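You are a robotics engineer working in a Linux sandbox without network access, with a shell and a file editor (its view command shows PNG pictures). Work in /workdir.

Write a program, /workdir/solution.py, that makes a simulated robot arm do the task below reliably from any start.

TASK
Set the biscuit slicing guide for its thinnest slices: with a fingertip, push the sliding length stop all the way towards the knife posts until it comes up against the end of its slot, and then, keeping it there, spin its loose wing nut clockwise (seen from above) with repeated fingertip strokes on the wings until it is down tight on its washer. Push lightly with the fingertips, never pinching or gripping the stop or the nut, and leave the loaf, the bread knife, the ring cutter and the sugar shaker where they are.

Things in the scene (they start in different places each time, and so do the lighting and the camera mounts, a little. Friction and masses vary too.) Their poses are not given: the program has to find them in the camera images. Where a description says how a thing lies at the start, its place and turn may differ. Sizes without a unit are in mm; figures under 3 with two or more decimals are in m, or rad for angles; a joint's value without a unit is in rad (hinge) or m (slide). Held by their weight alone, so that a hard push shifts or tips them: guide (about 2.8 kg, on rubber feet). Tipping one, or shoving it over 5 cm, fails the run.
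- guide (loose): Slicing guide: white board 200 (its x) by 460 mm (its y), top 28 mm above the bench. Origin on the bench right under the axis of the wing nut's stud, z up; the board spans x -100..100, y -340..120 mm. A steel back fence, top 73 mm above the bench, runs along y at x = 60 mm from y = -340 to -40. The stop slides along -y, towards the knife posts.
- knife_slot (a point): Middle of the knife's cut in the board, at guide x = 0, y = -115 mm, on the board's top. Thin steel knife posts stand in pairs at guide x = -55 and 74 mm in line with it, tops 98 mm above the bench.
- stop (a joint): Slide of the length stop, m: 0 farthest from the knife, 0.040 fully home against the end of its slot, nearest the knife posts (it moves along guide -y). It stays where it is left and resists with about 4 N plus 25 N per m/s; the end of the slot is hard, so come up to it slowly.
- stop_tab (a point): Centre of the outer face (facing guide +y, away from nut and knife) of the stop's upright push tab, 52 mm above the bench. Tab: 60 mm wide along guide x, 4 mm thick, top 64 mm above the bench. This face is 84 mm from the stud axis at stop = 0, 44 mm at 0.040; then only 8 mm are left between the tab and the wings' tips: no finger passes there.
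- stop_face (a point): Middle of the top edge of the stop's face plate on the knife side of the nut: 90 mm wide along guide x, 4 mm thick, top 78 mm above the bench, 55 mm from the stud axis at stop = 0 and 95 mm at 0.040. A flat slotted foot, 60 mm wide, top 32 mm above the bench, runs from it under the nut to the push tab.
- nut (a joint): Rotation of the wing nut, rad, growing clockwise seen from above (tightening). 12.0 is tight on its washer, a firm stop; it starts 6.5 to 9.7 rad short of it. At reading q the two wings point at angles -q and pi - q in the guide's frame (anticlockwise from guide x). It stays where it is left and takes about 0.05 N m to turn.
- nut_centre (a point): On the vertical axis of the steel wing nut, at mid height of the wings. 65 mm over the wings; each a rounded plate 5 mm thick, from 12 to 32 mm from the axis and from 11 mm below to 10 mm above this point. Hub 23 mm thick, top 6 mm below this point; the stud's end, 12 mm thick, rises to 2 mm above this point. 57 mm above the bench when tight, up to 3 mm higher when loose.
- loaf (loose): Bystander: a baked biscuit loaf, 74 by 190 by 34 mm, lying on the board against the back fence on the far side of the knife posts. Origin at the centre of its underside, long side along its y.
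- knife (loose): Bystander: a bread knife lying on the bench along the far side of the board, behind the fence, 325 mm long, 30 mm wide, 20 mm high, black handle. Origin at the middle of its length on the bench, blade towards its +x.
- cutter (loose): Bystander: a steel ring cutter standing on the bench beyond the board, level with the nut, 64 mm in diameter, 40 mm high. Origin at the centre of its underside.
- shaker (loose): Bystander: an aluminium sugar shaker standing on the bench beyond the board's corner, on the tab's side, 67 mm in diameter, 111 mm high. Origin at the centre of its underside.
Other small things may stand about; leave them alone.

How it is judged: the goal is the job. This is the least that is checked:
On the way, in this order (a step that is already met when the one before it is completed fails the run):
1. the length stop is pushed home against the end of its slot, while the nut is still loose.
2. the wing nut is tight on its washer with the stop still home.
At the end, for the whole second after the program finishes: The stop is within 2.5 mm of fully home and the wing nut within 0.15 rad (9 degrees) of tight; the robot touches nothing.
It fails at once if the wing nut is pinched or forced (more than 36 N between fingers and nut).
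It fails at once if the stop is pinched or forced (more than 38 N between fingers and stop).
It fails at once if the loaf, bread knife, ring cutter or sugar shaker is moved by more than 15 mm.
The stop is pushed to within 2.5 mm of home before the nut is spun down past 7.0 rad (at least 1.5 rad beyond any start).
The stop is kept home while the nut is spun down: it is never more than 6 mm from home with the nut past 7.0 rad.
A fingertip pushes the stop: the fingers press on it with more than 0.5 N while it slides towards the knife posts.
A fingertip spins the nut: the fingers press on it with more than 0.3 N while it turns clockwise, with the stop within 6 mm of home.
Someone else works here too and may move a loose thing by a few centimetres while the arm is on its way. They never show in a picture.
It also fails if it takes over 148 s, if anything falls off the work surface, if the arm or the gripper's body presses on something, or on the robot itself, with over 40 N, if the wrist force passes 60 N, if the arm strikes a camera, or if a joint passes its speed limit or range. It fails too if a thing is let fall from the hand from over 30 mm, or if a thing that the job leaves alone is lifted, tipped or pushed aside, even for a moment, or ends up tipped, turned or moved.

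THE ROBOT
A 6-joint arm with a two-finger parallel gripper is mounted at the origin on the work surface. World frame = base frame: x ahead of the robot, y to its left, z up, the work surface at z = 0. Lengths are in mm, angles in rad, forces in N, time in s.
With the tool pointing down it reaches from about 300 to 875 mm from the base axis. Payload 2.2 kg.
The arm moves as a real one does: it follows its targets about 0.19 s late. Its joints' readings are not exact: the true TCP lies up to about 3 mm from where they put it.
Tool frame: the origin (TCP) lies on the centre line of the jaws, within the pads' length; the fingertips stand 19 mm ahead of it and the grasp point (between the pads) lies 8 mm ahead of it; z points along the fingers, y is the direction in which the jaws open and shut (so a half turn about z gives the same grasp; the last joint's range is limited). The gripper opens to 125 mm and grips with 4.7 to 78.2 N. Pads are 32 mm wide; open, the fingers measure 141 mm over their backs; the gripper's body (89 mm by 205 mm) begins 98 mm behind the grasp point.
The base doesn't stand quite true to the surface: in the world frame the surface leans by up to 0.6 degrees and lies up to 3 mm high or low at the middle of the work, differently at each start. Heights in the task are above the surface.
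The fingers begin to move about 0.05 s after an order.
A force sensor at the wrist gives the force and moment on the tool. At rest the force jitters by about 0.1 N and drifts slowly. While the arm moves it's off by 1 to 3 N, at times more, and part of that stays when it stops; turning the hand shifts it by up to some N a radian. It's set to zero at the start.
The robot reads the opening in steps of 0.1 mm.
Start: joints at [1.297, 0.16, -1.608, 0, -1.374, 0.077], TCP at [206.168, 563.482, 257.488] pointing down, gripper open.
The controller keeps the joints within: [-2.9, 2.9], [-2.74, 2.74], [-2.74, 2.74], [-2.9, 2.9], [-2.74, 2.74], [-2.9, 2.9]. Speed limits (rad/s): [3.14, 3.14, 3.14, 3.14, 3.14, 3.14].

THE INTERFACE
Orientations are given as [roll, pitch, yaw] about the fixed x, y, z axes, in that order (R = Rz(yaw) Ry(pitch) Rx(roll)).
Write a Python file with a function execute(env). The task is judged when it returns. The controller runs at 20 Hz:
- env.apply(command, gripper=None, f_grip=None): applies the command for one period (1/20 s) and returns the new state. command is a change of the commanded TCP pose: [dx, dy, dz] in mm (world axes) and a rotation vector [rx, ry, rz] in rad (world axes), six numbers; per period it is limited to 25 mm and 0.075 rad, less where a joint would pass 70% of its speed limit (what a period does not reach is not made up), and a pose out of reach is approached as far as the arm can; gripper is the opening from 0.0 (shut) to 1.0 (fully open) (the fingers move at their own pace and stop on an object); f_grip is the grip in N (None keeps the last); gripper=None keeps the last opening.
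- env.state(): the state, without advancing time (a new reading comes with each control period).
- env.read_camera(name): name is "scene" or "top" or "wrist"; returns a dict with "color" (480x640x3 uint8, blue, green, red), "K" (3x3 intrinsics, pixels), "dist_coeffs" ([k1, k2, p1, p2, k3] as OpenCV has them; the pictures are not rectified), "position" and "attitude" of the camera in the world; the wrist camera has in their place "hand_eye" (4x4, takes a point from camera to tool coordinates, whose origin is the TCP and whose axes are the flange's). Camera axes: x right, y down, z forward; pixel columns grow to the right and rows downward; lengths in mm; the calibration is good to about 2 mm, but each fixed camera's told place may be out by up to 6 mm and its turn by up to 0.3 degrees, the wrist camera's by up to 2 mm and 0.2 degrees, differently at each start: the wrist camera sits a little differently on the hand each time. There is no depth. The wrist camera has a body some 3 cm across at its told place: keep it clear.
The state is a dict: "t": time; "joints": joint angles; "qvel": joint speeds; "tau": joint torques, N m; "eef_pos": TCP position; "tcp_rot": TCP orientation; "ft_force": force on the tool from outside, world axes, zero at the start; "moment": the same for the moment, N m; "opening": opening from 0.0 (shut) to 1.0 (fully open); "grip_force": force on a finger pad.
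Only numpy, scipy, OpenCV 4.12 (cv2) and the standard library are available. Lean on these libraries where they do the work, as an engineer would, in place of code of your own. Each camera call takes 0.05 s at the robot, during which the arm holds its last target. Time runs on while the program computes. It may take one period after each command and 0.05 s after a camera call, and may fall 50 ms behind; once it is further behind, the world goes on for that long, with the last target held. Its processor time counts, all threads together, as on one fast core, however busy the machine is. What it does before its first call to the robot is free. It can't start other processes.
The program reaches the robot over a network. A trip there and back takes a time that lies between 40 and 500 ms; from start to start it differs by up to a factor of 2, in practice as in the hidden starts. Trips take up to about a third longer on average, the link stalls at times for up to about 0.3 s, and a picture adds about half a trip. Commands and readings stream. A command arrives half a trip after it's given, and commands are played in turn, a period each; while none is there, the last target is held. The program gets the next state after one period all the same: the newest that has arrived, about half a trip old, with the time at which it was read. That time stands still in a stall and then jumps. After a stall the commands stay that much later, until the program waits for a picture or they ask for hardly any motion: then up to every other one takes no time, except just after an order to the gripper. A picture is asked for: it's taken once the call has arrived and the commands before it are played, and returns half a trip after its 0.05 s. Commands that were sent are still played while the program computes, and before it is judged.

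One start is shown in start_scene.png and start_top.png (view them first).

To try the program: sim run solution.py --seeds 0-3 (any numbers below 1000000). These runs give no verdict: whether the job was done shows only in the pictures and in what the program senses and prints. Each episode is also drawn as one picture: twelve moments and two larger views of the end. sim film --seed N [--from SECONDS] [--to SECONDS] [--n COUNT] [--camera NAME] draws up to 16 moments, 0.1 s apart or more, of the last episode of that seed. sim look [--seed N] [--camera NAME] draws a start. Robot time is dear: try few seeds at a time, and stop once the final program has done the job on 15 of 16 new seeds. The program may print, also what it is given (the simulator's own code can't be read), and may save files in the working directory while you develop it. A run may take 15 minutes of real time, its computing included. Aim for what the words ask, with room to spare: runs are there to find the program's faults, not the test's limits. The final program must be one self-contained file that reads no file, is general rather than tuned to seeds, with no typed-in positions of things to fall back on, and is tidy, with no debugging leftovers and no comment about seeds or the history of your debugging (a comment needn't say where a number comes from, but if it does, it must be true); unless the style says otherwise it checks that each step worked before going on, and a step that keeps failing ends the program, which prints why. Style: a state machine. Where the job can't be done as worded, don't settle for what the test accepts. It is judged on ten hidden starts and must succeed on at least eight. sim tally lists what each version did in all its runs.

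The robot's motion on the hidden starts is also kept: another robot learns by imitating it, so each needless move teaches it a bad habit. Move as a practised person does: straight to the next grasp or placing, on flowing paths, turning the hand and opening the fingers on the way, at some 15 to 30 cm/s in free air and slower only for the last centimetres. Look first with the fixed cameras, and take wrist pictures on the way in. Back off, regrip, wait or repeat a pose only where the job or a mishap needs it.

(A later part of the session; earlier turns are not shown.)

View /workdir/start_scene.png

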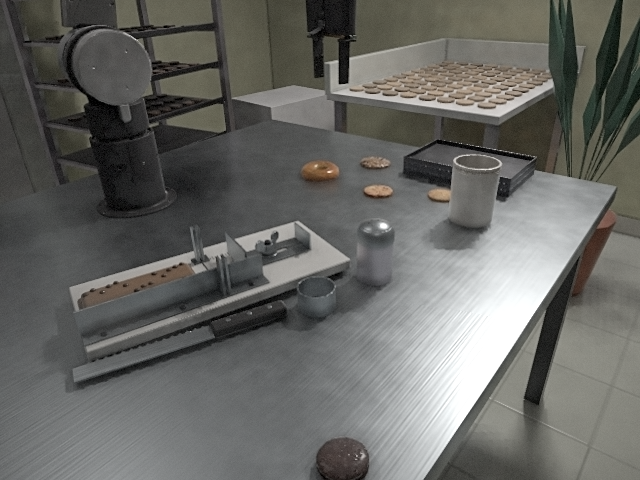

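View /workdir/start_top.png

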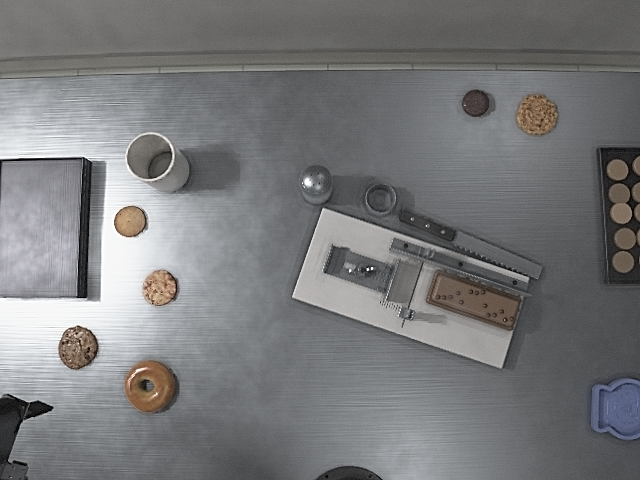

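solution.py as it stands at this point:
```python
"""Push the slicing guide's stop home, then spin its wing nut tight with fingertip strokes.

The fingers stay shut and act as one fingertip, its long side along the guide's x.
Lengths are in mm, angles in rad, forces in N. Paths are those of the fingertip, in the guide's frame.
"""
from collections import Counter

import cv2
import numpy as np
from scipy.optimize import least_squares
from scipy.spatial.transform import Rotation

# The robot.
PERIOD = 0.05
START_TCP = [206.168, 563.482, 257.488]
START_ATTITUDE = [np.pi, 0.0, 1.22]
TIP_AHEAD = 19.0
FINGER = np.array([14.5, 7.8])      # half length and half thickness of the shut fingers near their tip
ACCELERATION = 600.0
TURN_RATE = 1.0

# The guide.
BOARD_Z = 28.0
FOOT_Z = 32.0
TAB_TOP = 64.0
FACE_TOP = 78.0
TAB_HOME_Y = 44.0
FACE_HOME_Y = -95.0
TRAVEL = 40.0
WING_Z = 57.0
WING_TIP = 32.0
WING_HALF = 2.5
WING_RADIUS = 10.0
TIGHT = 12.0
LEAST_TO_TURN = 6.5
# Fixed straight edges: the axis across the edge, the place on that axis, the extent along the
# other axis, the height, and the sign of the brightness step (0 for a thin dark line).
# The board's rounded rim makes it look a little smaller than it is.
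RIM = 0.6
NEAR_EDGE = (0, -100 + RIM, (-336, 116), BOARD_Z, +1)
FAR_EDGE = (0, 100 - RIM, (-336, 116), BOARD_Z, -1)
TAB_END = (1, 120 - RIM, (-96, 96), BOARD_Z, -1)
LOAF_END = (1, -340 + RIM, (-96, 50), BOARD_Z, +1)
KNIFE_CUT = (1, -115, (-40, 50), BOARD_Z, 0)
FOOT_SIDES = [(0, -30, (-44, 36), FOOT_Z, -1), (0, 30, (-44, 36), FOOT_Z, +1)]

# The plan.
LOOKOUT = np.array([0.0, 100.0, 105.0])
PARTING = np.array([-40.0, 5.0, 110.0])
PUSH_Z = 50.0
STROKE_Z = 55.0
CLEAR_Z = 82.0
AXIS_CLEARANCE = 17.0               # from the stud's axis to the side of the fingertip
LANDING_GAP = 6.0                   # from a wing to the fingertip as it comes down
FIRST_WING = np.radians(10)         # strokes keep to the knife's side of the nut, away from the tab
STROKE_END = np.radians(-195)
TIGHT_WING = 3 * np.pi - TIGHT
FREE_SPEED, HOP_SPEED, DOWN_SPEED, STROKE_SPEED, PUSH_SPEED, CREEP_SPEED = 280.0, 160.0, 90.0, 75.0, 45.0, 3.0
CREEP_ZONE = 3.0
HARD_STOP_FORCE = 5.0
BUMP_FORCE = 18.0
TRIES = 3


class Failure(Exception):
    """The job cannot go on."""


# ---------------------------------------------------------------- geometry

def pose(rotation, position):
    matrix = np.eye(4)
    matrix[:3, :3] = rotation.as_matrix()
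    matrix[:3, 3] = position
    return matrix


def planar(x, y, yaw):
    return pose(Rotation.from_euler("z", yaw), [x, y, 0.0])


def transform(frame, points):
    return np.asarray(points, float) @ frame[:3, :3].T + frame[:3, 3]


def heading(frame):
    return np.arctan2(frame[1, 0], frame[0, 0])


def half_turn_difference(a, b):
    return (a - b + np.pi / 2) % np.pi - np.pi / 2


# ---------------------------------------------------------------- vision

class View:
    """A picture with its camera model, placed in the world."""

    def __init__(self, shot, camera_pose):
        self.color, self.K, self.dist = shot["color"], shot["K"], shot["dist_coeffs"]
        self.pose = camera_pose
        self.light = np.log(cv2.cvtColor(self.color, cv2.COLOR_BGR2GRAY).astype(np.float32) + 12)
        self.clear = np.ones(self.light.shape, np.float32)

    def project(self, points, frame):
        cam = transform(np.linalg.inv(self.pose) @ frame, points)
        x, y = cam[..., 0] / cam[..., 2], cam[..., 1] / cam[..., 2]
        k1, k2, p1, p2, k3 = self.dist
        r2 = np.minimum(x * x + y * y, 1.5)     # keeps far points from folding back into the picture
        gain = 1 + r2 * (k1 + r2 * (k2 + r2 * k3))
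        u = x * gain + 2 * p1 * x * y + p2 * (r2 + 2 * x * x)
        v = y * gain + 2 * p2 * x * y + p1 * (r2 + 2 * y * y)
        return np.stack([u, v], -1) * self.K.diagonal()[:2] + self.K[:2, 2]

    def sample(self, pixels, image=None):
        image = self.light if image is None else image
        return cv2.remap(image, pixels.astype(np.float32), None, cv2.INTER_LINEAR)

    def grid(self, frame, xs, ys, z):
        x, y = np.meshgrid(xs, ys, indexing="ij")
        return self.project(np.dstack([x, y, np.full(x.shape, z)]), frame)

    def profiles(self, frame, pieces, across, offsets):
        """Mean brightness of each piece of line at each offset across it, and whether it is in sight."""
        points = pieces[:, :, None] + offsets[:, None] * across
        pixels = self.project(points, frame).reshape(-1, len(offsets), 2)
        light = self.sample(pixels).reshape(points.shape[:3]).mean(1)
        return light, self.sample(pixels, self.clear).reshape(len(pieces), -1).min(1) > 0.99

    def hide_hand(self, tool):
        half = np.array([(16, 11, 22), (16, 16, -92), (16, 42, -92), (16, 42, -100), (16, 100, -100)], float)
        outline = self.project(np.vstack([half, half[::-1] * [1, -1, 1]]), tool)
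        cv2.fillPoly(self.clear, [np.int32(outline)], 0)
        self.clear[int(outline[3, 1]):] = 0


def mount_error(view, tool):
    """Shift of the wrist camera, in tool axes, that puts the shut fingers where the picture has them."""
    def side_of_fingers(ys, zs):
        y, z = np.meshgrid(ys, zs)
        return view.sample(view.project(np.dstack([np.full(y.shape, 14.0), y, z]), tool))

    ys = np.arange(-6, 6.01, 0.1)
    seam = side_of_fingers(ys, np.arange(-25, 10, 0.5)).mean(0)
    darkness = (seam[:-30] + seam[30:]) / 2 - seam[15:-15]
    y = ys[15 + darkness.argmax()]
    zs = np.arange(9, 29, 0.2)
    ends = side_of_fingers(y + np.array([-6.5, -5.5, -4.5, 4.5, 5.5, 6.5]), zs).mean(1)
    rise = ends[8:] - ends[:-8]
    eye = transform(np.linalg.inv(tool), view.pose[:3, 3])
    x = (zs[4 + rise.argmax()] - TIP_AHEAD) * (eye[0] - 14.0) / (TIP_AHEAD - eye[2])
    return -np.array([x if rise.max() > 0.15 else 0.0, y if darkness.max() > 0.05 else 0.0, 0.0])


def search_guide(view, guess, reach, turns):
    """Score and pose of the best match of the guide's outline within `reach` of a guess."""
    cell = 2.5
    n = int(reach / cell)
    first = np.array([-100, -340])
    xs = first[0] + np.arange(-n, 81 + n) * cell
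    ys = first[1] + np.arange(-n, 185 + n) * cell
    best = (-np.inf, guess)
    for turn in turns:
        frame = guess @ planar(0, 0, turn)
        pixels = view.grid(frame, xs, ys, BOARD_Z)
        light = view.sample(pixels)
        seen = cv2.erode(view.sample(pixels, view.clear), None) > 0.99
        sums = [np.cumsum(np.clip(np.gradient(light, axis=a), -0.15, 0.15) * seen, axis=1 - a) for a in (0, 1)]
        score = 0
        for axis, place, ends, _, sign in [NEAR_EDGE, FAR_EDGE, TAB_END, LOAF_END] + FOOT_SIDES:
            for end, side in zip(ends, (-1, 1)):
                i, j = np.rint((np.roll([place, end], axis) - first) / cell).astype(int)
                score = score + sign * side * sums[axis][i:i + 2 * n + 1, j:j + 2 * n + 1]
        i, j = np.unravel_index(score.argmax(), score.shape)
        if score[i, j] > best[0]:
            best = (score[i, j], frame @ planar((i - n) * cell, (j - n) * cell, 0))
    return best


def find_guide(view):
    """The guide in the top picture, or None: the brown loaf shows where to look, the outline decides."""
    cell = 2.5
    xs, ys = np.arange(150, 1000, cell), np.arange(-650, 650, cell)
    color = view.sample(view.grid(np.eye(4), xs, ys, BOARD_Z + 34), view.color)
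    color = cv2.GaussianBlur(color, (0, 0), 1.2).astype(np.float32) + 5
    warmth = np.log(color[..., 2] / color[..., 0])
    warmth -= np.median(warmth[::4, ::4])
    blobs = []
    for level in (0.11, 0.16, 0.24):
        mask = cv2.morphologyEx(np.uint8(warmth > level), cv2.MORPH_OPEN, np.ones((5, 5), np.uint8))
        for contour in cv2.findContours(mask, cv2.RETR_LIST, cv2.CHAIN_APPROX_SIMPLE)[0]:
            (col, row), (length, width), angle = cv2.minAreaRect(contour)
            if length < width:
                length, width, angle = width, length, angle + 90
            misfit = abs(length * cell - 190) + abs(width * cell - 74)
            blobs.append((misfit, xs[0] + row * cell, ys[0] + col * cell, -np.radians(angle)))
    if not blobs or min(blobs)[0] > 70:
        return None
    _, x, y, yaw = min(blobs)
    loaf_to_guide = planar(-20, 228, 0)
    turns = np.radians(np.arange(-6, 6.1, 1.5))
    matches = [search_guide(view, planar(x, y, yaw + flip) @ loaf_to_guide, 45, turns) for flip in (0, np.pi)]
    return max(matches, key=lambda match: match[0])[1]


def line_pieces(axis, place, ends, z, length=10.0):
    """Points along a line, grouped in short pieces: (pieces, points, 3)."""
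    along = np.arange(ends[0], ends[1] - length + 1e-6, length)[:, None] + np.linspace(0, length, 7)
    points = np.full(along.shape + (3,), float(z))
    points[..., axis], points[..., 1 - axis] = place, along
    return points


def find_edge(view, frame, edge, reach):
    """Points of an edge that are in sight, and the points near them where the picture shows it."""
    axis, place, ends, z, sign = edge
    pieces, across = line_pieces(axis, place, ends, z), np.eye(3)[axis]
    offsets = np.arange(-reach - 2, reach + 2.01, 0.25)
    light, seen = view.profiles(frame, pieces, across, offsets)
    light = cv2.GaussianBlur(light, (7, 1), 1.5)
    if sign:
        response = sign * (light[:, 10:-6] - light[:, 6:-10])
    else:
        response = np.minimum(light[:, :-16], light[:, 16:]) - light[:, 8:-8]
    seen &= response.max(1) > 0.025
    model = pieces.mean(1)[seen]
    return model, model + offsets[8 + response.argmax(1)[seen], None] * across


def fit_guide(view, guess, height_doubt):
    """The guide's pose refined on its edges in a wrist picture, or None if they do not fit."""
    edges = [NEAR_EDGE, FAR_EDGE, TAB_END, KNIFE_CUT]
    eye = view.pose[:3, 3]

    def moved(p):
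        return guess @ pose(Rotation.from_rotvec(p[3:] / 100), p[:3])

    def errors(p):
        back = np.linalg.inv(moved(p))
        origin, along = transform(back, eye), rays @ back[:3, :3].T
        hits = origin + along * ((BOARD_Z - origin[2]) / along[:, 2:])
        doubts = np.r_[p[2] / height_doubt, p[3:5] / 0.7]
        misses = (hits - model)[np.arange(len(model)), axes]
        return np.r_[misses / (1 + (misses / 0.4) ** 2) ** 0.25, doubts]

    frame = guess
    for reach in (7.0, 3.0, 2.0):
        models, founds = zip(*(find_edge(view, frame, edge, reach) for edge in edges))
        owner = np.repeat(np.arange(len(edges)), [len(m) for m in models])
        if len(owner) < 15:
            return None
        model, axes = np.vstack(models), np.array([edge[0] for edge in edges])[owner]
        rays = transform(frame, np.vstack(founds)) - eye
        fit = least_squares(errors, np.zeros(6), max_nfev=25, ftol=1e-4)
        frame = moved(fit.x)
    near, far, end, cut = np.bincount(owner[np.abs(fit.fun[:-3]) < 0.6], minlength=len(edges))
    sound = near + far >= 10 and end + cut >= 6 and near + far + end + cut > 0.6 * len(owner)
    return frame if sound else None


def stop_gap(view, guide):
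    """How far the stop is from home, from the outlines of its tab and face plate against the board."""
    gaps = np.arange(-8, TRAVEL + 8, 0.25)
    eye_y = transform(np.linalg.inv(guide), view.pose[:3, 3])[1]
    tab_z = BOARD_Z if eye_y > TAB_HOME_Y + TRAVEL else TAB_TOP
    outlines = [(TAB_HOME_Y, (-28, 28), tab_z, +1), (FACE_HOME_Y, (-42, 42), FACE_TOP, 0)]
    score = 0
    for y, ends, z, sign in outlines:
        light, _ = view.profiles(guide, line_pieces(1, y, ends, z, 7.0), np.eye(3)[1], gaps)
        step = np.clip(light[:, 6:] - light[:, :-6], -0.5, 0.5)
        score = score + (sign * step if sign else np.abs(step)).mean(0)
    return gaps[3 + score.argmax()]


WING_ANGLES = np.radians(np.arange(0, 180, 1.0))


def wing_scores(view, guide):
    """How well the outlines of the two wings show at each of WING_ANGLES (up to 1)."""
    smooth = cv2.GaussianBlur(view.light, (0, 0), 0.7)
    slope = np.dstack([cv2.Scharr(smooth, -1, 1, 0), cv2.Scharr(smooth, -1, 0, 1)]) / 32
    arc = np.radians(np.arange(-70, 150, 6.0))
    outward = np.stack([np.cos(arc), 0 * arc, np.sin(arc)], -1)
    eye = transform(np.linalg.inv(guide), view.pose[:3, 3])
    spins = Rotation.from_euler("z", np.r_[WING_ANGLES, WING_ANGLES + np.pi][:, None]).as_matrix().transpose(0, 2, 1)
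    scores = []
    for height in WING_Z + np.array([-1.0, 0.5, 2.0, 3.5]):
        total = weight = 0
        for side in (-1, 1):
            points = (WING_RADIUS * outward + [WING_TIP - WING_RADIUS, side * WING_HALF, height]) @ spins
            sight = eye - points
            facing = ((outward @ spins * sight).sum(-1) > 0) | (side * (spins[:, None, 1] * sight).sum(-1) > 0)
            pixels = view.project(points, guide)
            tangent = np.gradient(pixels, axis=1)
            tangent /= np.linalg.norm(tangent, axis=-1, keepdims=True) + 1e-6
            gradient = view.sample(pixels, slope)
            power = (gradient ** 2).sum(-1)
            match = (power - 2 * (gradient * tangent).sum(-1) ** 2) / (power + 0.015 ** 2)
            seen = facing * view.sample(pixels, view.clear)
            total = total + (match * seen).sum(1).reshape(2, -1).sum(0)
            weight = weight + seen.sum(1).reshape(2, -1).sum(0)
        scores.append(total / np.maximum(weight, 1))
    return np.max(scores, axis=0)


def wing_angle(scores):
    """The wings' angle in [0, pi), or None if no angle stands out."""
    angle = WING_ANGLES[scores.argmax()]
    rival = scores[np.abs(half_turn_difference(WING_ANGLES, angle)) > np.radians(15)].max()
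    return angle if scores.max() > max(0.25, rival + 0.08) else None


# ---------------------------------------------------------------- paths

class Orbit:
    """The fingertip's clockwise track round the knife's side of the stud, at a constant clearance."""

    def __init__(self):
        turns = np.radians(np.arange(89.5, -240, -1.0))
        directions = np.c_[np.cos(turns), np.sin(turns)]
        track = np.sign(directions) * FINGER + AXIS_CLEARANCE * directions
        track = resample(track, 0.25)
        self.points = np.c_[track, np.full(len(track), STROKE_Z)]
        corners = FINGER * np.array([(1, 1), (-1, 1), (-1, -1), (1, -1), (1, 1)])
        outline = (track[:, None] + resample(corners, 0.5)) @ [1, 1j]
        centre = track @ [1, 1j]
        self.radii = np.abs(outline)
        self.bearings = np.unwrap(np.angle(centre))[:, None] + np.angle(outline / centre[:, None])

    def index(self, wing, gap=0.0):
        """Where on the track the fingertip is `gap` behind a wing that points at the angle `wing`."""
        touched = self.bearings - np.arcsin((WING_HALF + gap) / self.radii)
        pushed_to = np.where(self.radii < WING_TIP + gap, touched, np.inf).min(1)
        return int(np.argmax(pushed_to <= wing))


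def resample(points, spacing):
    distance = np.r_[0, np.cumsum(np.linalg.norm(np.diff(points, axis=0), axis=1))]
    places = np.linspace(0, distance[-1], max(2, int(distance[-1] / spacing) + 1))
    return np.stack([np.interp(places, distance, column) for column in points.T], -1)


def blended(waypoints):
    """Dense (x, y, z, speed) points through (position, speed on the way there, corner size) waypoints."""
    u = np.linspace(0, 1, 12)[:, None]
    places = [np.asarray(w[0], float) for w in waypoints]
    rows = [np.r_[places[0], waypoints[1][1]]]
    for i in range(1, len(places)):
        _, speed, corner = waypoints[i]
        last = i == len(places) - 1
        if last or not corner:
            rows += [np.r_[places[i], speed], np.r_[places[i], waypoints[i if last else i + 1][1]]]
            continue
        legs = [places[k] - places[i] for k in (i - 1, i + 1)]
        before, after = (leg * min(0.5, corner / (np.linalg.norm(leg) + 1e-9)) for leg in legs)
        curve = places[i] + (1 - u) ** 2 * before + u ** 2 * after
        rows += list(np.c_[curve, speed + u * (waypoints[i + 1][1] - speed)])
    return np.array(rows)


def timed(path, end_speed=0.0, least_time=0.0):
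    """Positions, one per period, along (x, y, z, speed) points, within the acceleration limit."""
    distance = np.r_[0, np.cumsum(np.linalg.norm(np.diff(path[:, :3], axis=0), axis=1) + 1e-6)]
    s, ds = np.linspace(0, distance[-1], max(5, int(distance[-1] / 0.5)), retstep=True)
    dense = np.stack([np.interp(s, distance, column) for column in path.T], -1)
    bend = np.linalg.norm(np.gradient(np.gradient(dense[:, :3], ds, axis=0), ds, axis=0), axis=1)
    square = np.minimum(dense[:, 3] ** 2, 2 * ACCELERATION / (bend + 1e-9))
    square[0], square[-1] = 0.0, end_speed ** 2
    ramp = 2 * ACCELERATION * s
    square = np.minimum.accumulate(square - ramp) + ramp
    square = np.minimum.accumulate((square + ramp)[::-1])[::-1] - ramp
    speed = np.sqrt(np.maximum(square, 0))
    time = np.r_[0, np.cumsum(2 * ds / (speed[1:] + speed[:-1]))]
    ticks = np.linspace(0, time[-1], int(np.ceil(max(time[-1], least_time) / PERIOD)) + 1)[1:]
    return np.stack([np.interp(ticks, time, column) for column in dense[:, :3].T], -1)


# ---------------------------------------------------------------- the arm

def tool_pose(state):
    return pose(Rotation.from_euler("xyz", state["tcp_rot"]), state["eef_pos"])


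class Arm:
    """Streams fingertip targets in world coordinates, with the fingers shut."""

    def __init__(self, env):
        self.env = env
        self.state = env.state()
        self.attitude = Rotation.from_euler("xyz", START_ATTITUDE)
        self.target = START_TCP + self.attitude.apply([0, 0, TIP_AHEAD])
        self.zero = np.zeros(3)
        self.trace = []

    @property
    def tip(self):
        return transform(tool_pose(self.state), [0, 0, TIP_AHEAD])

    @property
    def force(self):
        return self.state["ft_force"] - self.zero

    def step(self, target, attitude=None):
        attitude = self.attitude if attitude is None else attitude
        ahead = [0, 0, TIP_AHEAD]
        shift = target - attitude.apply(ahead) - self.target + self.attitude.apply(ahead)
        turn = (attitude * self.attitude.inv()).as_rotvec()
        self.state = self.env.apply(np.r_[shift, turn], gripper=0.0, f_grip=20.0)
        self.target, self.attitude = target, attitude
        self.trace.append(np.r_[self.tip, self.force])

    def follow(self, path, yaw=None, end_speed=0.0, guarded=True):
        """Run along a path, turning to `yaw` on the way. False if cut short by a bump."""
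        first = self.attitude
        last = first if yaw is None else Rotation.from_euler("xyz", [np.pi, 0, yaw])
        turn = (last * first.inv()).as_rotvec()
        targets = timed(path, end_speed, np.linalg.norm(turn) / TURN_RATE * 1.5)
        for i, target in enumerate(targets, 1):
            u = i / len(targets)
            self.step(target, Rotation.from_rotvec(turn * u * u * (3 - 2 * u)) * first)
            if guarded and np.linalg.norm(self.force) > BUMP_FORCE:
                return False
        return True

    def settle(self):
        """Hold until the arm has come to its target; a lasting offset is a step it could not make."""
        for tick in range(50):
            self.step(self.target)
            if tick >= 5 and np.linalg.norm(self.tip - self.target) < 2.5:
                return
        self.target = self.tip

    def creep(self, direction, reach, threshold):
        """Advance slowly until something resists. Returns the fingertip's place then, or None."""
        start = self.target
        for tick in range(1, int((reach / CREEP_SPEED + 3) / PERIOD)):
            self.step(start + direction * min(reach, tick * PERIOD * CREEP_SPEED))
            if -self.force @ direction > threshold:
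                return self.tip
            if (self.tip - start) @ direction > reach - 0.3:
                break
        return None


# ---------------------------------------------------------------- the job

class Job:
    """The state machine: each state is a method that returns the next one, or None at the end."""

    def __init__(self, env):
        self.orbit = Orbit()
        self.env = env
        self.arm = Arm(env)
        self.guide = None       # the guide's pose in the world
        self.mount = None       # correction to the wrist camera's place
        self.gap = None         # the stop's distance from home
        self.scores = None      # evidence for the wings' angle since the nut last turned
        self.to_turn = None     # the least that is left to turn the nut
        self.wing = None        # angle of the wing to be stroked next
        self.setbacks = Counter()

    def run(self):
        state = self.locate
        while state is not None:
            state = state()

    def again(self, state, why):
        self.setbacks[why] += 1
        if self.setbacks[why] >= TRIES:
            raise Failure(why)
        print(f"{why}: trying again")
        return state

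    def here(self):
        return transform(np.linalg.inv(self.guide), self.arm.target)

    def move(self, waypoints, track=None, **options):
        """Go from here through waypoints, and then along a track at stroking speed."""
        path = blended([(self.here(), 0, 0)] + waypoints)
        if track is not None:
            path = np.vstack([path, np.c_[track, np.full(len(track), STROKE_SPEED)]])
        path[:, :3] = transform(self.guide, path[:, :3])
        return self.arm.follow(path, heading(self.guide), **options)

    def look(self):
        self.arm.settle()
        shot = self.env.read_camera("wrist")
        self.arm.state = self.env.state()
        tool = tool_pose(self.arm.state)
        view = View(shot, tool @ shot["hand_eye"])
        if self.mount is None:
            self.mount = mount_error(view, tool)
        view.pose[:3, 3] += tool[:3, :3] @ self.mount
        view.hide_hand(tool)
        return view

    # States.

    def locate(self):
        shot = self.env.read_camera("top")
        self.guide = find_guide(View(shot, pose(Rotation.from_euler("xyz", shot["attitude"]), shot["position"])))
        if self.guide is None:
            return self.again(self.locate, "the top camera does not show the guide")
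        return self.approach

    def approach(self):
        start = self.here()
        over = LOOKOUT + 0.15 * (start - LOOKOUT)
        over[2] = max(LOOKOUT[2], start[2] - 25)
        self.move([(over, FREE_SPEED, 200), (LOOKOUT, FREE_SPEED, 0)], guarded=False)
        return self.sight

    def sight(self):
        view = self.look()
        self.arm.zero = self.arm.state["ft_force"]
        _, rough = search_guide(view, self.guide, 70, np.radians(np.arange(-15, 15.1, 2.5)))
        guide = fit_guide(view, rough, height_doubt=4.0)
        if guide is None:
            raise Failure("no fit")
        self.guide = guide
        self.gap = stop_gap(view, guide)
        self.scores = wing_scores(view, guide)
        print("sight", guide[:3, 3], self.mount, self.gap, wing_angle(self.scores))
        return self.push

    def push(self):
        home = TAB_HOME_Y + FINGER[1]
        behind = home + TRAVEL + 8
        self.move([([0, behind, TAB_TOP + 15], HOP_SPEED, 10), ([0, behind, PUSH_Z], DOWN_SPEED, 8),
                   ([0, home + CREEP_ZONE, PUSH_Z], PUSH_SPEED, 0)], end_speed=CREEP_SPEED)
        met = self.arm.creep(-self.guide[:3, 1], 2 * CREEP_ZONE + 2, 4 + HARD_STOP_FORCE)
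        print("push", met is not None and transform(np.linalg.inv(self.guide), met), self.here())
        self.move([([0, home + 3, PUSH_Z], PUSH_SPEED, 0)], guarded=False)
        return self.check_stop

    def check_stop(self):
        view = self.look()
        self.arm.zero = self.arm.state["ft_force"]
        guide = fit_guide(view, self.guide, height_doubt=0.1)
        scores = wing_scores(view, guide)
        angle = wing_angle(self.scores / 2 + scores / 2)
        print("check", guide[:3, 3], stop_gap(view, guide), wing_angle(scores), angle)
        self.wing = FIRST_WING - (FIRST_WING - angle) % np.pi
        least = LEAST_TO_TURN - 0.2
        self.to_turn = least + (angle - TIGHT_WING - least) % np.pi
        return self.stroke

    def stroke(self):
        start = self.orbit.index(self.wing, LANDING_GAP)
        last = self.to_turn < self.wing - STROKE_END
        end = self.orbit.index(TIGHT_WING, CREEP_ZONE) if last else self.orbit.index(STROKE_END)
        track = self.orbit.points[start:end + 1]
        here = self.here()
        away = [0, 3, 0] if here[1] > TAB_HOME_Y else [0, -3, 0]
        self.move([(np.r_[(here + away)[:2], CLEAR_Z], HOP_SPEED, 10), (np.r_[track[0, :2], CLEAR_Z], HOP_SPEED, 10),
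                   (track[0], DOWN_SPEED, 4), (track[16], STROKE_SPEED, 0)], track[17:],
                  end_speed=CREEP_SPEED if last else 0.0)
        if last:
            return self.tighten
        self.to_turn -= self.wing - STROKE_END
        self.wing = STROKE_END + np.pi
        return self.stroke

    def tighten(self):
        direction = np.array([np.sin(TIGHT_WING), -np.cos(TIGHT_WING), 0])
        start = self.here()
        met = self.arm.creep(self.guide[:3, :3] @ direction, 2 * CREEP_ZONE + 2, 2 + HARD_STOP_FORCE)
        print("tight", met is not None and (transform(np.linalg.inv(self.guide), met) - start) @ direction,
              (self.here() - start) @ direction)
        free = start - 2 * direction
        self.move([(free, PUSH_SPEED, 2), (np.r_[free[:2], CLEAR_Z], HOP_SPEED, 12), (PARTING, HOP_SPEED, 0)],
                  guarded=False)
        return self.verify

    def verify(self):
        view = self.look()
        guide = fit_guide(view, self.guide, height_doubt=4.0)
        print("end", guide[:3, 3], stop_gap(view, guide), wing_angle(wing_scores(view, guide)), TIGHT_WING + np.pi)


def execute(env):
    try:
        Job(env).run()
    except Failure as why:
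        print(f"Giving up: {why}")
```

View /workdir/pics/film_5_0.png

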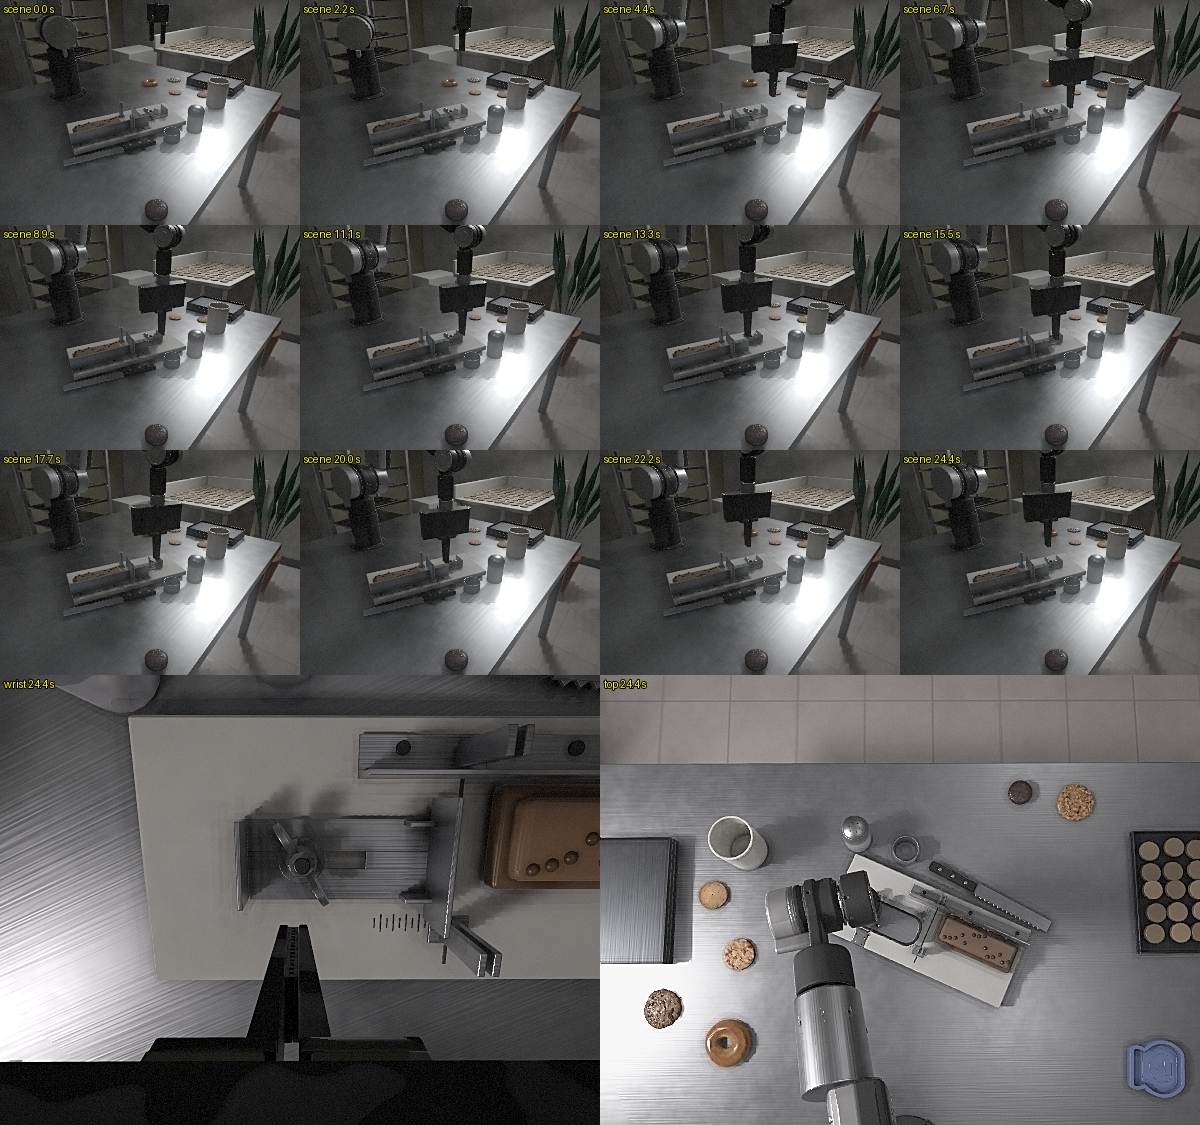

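```bash
cd /workdir; python3 - <<'E'
s=open('solution.py').read()
a=s.index("    def creep(self");b=s.index("# ---------------------------------------------------------------- the job")
s=s[:a]+'''    def creep(self, direction, firm):
        """Advance slowly to a hard stop: the fingertip stands still against more than `firm` N.

        The target never goes further than CREEP_REACH, which bounds the force however late the readings are.
        Returns whether a stop was met.
        """
        start, first = self.target, len(self.trace)
        for tick in range(1, int((CREEP_REACH / CREEP_SPEED + 2.5) / PERIOD)):
            self.step(start + direction * min(CREEP_REACH, tick * PERIOD * CREEP_SPEED))
            trace = np.array(self.trace[first:])
            earlier = trace[trace[:, 0] <= trace[-1, 0] - 0.2]
            still = len(earlier) > 0 and np.linalg.norm(self.tip - earlier[-1, 1:4]) < 0.4
            if still and -self.force @ direction > firm:
                return True
            if (self.tip - start) @ direction > CREEP_REACH - 0.5:
                break
        return False


'''+s[b:]
s=s.replace("self.trace.append(np.r_[self.tip, self.force])","self.trace.append(np.r_[self.state[\"t\"], self.tip, self.force])")
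s=s.replace("        self.trace = []\n","        self.trace = []         # time, fingertip position and force of every reading\n")
a=s.index("LANDING_GAP =");b=s.index("TRIES = 3")
s=s[:a]+'''LANDING_GAP = 8.0                   # from a wing to the fingertip as it comes down
FIRST_WING = np.radians(5)          # strokes keep to the knife's side of the nut, away from the tab
STROKE_END = np.radians(-200)
TIGHT_WING = 3 * np.pi - TIGHT
FREE_SPEED = 280.0
HOP_SPEED = 160.0
DOWN_SPEED = 90.0
STROKE_SPEED = 75.0
PUSH_SPEED = 45.0
CREEP_SPEED = 5.0
CREEP_ZONE = 3.0                    # creeping starts this far before an expected hard stop
CREEP_REACH = 8.0
STOP_FIRM = 6.5                     # forces that sliding the stop and turning the nut do not take
NUT_FIRM = 5.0
BUMP_FORCE = 18.0
HOME_TOLERANCE = 2.0
TIGHT_TOLERANCE = 0.1
'''+s[b:]
a=s.index("class Job:");b=s.index("def execute")
s=s[:a]+'''class Job:
    """The state machine: each state is a method that returns the next one, or None at the end."""

    def __init__(self, env):
        self.orbit = Orbit()
        self.env = env
        self.arm = Arm(env)
        self.guide = None               # the guide's pose in the world
        self.mount = None               # correction to the wrist camera's place
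        self.stop_home = False
        self.evidence = []              # wing scores from the pictures since the nut last turned
        self.wing = None                # angle of the wing to be stroked next
        self.to_turn = LEAST_TO_TURN    # the least that is left to turn the nut
        self.setbacks = Counter()

    def run(self):
        state = self.locate
        while state is not None:
            state = state()

    def again(self, state, why):
        """Go on with `state` after a setback, unless that setback keeps coming."""
        self.setbacks[why] += 1
        if self.setbacks[why] >= TRIES:
            raise Failure(why)
        print(f"Setback: {why}")
        return state

    def local(self, points):
        return transform(np.linalg.inv(self.guide), points)

    def move(self, waypoints, track=(), **options):
        """Go from the present target through waypoints, and then along a track at stroking speed."""
        path = blended([(self.local(self.arm.target), 0, 0)] + waypoints)
        path = np.vstack([path] + [np.r_[point, STROKE_SPEED] for point in track])
        path[:, :3] = transform(self.guide, path[:, :3])
        return self.arm.follow(path, heading(self.guide), **options)

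    def look(self):
        """A wrist picture; the arm must be at rest."""
        shot = self.env.read_camera("wrist")
        self.arm.state = self.env.state()
        tool = tool_pose(self.arm.state)
        view = View(shot, tool @ shot["hand_eye"])
        if self.mount is None:
            self.mount = mount_error(view, tool)
        view.pose[:3, 3] += tool[:3, :3] @ self.mount
        view.hide_hand(tool)
        return view

    def survey(self, reach):
        """Come to rest in free air and find the guide afresh. Returns the picture and the guide's pose or None."""
        self.arm.settle()
        view = self.look()
        self.arm.zero = self.arm.state["ft_force"]
        _, rough = search_guide(view, self.guide, reach, np.radians(np.arange(-20, 20.1, 2.5)))
        return view, fit_guide(view, rough, height_doubt=4.0)

    def read_wings(self, view):
        """Add a picture to the evidence on the wings and plan from it. Returns whether their angle is clear."""
        self.evidence.append(wing_scores(view, self.guide))
        angle = wing_angle(np.mean(self.evidence, axis=0))
        if angle is None:
            return False
        self.wing = FIRST_WING - (FIRST_WING - angle) % np.pi
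        # The angle gives the turn that is left only up to half turns: take the least it can be.
        least = max(self.to_turn - 0.2, -TIGHT_TOLERANCE)
        self.to_turn = least + (angle - TIGHT_WING - least) % np.pi
        return True

    def wing_felt(self, since):
        """Whether the readings so far of the present stroke show a wing's drag; True while they are too few."""
        trace = np.array(self.arm.trace[since:])
        tips, forces = self.local(trace[:, 1:4]), trace[:, 4:] @ self.guide[:3, :3]
        aloft = np.flatnonzero(tips[:, 2] > CLEAR_Z - 5)
        if not len(aloft):
            return True
        places = np.linalg.norm(tips[:, None] - self.orbit.points, axis=2).argmin(1)
        pushing = (np.arange(len(tips)) > aloft[-1]) & (places > self.orbit.index(self.wing, -2.0))
        pushing &= tips[:, 2] < STROKE_Z + 3
        if pushing.sum() < 6:
            return True
        wings = self.orbit.pushed_to(0.0)[places[pushing]]
        push = forces[pushing] - forces[aloft].mean(0)
        print("drag", pushing.sum(), np.mean(push[:, 1] * np.cos(wings) - push[:, 0] * np.sin(wings)))
        return np.mean(push[:, 1] * np.cos(wings) - push[:, 0] * np.sin(wings)) > 0.3

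    # The states.

    def locate(self):
        shot = self.env.read_camera("top")
        self.guide = find_guide(View(shot, pose(Rotation.from_euler("xyz", shot["attitude"]), shot["position"])))
        if self.guide is None:
            return self.again(self.locate, "the top camera does not show the guide")
        print("top", self.guide[:3, 3], heading(self.guide))
        return self.approach

    def approach(self):
        """Arc over whatever stands on the bench, down to the lookout behind the tab."""
        start = self.local(self.arm.target)
        over = LOOKOUT + 0.15 * (start - LOOKOUT)
        over[2] = max(over[2], start[2] - 25)
        self.move([(over, FREE_SPEED, 200), (LOOKOUT, FREE_SPEED, 0)], guarded=False)
        return self.sight

    def sight(self):
        view, guide = self.survey(reach=70)
        if guide is None:
            return self.again(self.widen, "the wrist camera does not show the guide")
        shift = np.linalg.norm(transform(guide, LOOKOUT) - self.arm.target)
        self.guide = guide
        print("sight", guide[:3, 3], heading(guide), self.mount, shift, stop_gap(view, guide))
        if shift > 25:
            self.mount = None
            return self.again(self.approach, "the guide has been moved")
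        self.evidence = []
        wings_clear = self.read_wings(view)
        if not self.stop_home:
            return self.push
        return self.stroke if wings_clear else self.inspect_wings

    def widen(self):
        """Look for a lost guide from higher up."""
        self.move([(LOOKOUT + [-30, -40, 110], HOP_SPEED, 0)], guarded=False)
        _, guide = self.survey(reach=130)
        if guide is not None:
            self.guide = guide
        self.mount = None
        return self.approach

    def push(self):
        """Come down behind the tab and slide the stop up to the end of its slot."""
        home = TAB_HOME_Y + FINGER[1]
        behind = home + TRAVEL + 8
        if not self.move([([0, behind, TAB_TOP + 15], HOP_SPEED, 10), ([0, behind, PUSH_Z], DOWN_SPEED, 8),
                          ([0, home + CREEP_ZONE, PUSH_Z], PUSH_SPEED, 0)], end_speed=CREEP_SPEED):
            return self.again(self.recover, "the fingertip bumped into something at the stop")
        if not self.arm.creep(-self.guide[:3, 1], STOP_FIRM):
            return self.again(self.recover, "the end of the slot was not felt")
        print("push", self.local(self.arm.tip), self.local(self.arm.target))
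        return self.check_stop

    def check_stop(self):
        """Ease off, with the fingertip still at the tab, and see that the stop is home."""
        self.move([(self.local(self.arm.tip) + [0, 0.5, 0], PUSH_SPEED, 0)], guarded=False)
        view = self.look()
        guide = fit_guide(view, self.guide, height_doubt=0.1)
        if guide is None:
            return self.again(self.recover, "the guide is not where it was")
        self.guide = guide
        print("check", guide[:3, 3], stop_gap(view, guide))
        self.stop_home = stop_gap(view, guide) < HOME_TOLERANCE + 100
        if not self.stop_home:
            return self.again(self.recover, "the stop is not home")
        return self.stroke if self.read_wings(view) else self.inspect_wings

    def inspect_wings(self):
        """Look at unclear wings from another side."""
        self.rise(PARTING + [0, 30 * self.setbacks["the wings' angle is unclear"], 0])
        view, guide = self.survey(reach=20)
        if guide is None:
            return self.again(self.recover, "the guide is not where it was")
        self.guide = guide
        if self.read_wings(view):
            return self.stroke
        return self.again(self.inspect_wings, "the wings' angle is unclear")

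    def stroke(self):
        """Hop to just behind a wing and sweep it round, in the last stroke to just short of tight."""
        last = self.to_turn < self.wing - STROKE_END
        end = self.orbit.index(TIGHT_WING, CREEP_ZONE) if last else self.orbit.index(STROKE_END)
        start = min(self.orbit.index(self.wing, LANDING_GAP), end - 17)
        track = self.orbit.points[start:end + 1]
        self.to_turn = 0.0 if last else self.to_turn - (self.wing - STROKE_END)
        print("stroke", np.degrees(self.wing), self.to_turn)
        since = len(self.arm.trace)
        hop = self.lift() + [(np.r_[track[0, :2], CLEAR_Z], HOP_SPEED, 10), (track[0], DOWN_SPEED, 4),
                             (track[16], STROKE_SPEED, 0)]
        if not self.move(hop, track[17:], end_speed=CREEP_SPEED if last else 0.0):
            return self.again(self.recover, "the fingertip bumped into something at the nut")
        if last:
            return self.tighten
        if not self.wing_felt(since):
            return self.again(self.recover, "no wing was felt in a stroke")
        self.wing = STROKE_END + np.pi
        return self.stroke

    def tighten(self):
        """Press the wing on until the nut is down on its washer."""
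        direction = self.guide[:3, :3] @ [np.sin(TIGHT_WING), -np.cos(TIGHT_WING), 0]
        start = self.arm.target
        if self.arm.creep(direction, NUT_FIRM):
            print("tight", (self.arm.tip - start) @ direction, (self.arm.target - start) @ direction)
            self.move([(self.local(self.arm.tip - 3 * direction), PUSH_SPEED, 0)], guarded=False)
            return self.verify
        # Still free at the tight angle: there is another half turn to go.
        track = self.orbit.points[self.orbit.index(TIGHT_WING - 0.3):self.orbit.index(STROKE_END) + 1]
        if not self.move([(track[0], STROKE_SPEED, 0)], track[1:]):
            return self.again(self.recover, "the fingertip bumped into something at the nut")
        self.wing = STROKE_END + np.pi
        self.to_turn = self.wing - TIGHT_WING
        return self.again(self.stroke, "the nut still turns freely at its tight angle")

    def verify(self):
        """Withdraw and see that the stop is home and the wings stand at the tight angle."""
        self.rise(PARTING)
        view, guide = self.survey(reach=20)
        if guide is None:
            return self.again(self.verify, "the guide is not where it was")
        self.guide, self.evidence = guide, []
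        print("end", guide[:3, 3], stop_gap(view, guide))
        self.stop_home = stop_gap(view, guide) < HOME_TOLERANCE + 100
        if not self.stop_home:
            return self.again(self.recover, "the stop is not home")
        if not self.read_wings(view):
            return self.again(self.inspect_wings, "the wings' angle is unclear")
        print(self.to_turn)
        if self.to_turn > TIGHT_TOLERANCE:
            return self.again(self.stroke, "the nut is not tight")
        print("Done: the stop is home and the nut is tight.")
        return None

    def recover(self):
        """Let go of whatever the fingertip is on and start over from the lookout."""
        self.move([(self.local(self.arm.tip), HOP_SPEED, 0)], guarded=False)
        self.rise(LOOKOUT)
        return self.sight


'''+s[b:]
s=s.replace('''    def look(self):
        """A wrist''','''    def lift(self):
        """The waypoint that takes the fingertip up, leaning away from the tab or wing it is at; none if it is up."""
        x, y, z = self.local(self.arm.target)
        return [([x, y + np.copysign(3, y - TAB_HOME_Y), CLEAR_Z], HOP_SPEED, 10)] if z < CLEAR_Z - 1 else []

    def rise(self, goal):
        self.move(self.lift() + [(goal, HOP_SPEED, 0)], guarded=False)

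    def look(self):
        """A wrist''')
a=s.index("    def index(self");b=s.index("def resample")
s=s[:a]+'''    def pushed_to(self, gap):
        """For each point of the track, the angle of a wing that stands `gap` ahead of the fingertip."""
        touched = self.bearings - np.arcsin((WING_HALF + gap) / self.radii)
        return np.where(self.radii < WING_TIP + gap, touched, np.inf).min(1)

    def index(self, wing, gap=0.0):
        """Where on the track the fingertip is `gap` behind a wing that points at the angle `wing`."""
        return int(np.argmax(self.pushed_to(gap) <= wing))


'''+s[b:]
open('solution.py','w').write(s)
E
cat solution.py wrap.py > dev.py; sim run dev.py --seeds 1-6
```

```text
seed 1: ran (20.96 s, 0.24 s of it while the program computed)
  peaks (forces smoothed over 0.04 s; joint_speed as a share of its limit): {'wrist_N': 11.39, 'joint_speed': 0.15}
  printed:
    top [615.14 228.37   0.  ] 0.5880026660299573
    sight [620.95 217.54  -0.19] 0.5864217168205479 [-0.4  1.6 -0. ] 12.464632979124541 24.75
    push [-1.56 51.84 49.36] [ 0.  46.8 50. ]
    check [620.84 216.78  -0.18] -2.25
    stroke -28.999999999999996 5.367748842421547
    drag 14 2.5843698892743134
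    stroke -20.000000000000004 2.2261561888317543
    drag 15 2.877208932600938
    stroke -20.000000000000004 0.0
    tight 2.6837792270890164 7.50000000000003
    end [620.11 216.9   -0.53] 2.0
    0.009588038798956505
    Done: the stop is home and the nut is tight.
    /workdir/d/r_44763_2884.pkl
seed 2: ran (25.47 s, 0.21 s of it while the program computed)
  peaks (forces smoothed over 0.04 s; joint_speed as a share of its limit): {'wrist_N': 15.51, 'joint_speed': 0.17}
  printed:
    top [543.36 -22.4    0.  ] -0.04647813232838938
    sight [537.2  -24.27  -1.14] -0.040961953205609934 [ 0.13 -0.1  -0.  ] 7.4035963551581885 19.25
    push [-0.3  51.73 49.74] [ 0.  46.8 50. ]
    check [536.34 -26.3   -1.14] -4.0
    stroke -84.99999999999999 5.367748842421547
    stroke -20.000000000000004 2.2261561888317543
    drag 11 2.7907810245893456
    stroke -20.000000000000004 0.0
    Setback: the nut still turns freely at its tight angle
    stroke -20.000000000000004 0.0
    Setback: the nut still turns freely at its tight angle
    stroke -20.000000000000004 0.0
    Giving up: the nut still turns freely at its tight angle
    /workdir/d/r_44671_3657.pkl
seed 3: ran (20.6 s, 0.25 s of it while the program computed)
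  peaks (forces smoothed over 0.04 s; joint_speed as a share of its limit): {'wrist_N': 15.06, 'joint_speed': 0.14}
  printed:
    top [430.15  94.63   0.  ] 0.25367408331331776
    sight [430.7   93.07  -4.02] 0.25627399101480536 [ 0.13  4.3  -0.  ] 4.61187109673201 30.25
    push [ 0.04 55.95 50.17] [ 0.   50.55 50.  ]
    check [430.96  92.04  -4.02] 4.5
    stroke -31.0 5.367748842421548
    drag 15 1.6977917633901756
    stroke -20.000000000000004 2.226156188831755
    drag 16 2.3771150136934054
    stroke -20.000000000000004 0.0
    tight 6.763456857815755 8.000000000000014
    end [430.44  92.32  -3.82] -2.5
    -0.007865253720987037
    Done: the stop is home and the nut is tight.
    /workdir/d/r_44968_2478.pkl
seed 4: ran (25.36 s, 0.37 s of it while the program computed)
  peaks (forces smoothed over 0.04 s; joint_speed as a share of its limit): {'wrist_N': 40.98, 'joint_speed': 0.26}
  printed:
    top [468.98  62.31   0.  ] -0.3720677724709621
    sight [470.55  55.56   1.92] -0.36559483590299297 [-0.87  4.5  -0.  ] 6.4677689689022415 28.5
    push [-0.12 56.28 50.26] [ 0.   50.55 50.  ]
    check [469.65  53.22   1.94] 2.25
    stroke -19.999999999999996 5.367748842421548
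    drag 15 2.2991101853728657
    stroke -20.000000000000004 2.226156188831755
    Setback: the fingertip bumped into something at the nut
    sight [470.56  54.27   1.89] -0.36674120515990927 [-0.87  4.5  -0.  ] 1.286157528925317 -0.25
    stroke -73.0 2.226156188831755
    drag 9 2.302423337855428
    stroke -20.000000000000004 0.0
    tight 6.111919496939638 7.999999999999992
    end [469.18  53.9    1.91] -2.0
    -0.007865253720987037
    Done: the stop is home and the nut is tight.
    /workdir/d/r_44576_1724.pkl
seed 5: ran (22.5 s, 0.19 s of it while the program computed)
  peaks (forces smoothed over 0.04 s; joint_speed as a share of its limit): {'wrist_N': 17.34, 'joint_speed': 0.14}
  printed:
    top [421.14 181.87   0.  ] 0.27580588407825785
    sight [424.04 175.91  -1.02] 0.2865356468380531 [-1.94  3.6  -0.  ] 6.682924132971608 34.25
    push [-0.21 55.52 50.18] [ 0.   48.55 50.  ]
    check [424.57 174.51  -1.01] 0.25
    stroke -22.0 5.3677488424215465
    drag 9 2.768671163447914
    stroke -20.000000000000004 2.2261561888317534
    drag 12 2.1086748863642253
    stroke -20.000000000000004 0.0
    tight 6.400420395674299 7.9999999999999725
    end [423.98 175.32  -1.66] 0.25
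    -0.007865253720987037
    Done: the stop is home and the nut is tight.
    /workdir/d/r_44763_2954.pkl
seed 6: ran (22.28 s, 0.15 s of it while the program computed)
  peaks (forces smoothed over 0.04 s; joint_speed as a share of its limit): {'wrist_N': 11.23, 'joint_speed': 0.16}
  printed:
    top [509.02  90.2    0.  ] 0.01694755822893734
    sight [513.22  85.41   4.61] 0.009336246961395829 [ 0.6  3.7 -0. ] 8.214401980694504 22.25
    push [ 0.   55.72 50.13] [-0.  49.8 50. ]
    check [512.89  82.2    4.61] 1.25
    stroke -66.99999999999999 5.367748842421547
    drag 8 2.484966354572805
    stroke -20.000000000000004 2.2261561888317543
    drag 12 2.4578860846611605
    stroke -20.000000000000004 0.0
    tight 7.124705225091643 8.000000000000007
    end [512.4   82.57   4.6 ] -2.0
    0.009588038798956505
    Done: the stop is home and the nut is tight.
    /workdir/d/r_48329_1189.pkl
seed 1 drawn, picture: /workdir/pics/film_11_1.png
seed 2 drawn, picture: /workdir/pics/film_11_2.png
seed 3 drawn, picture: /workdir/pics/film_11_3.png
seed 4 drawn, picture: /workdir/pics/film_11_4.png
seed 5 drawn, picture: /workdir/pics/film_11_5.png
seed 6 drawn, picture: /workdir/pics/film_11_6.png
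6 run
```

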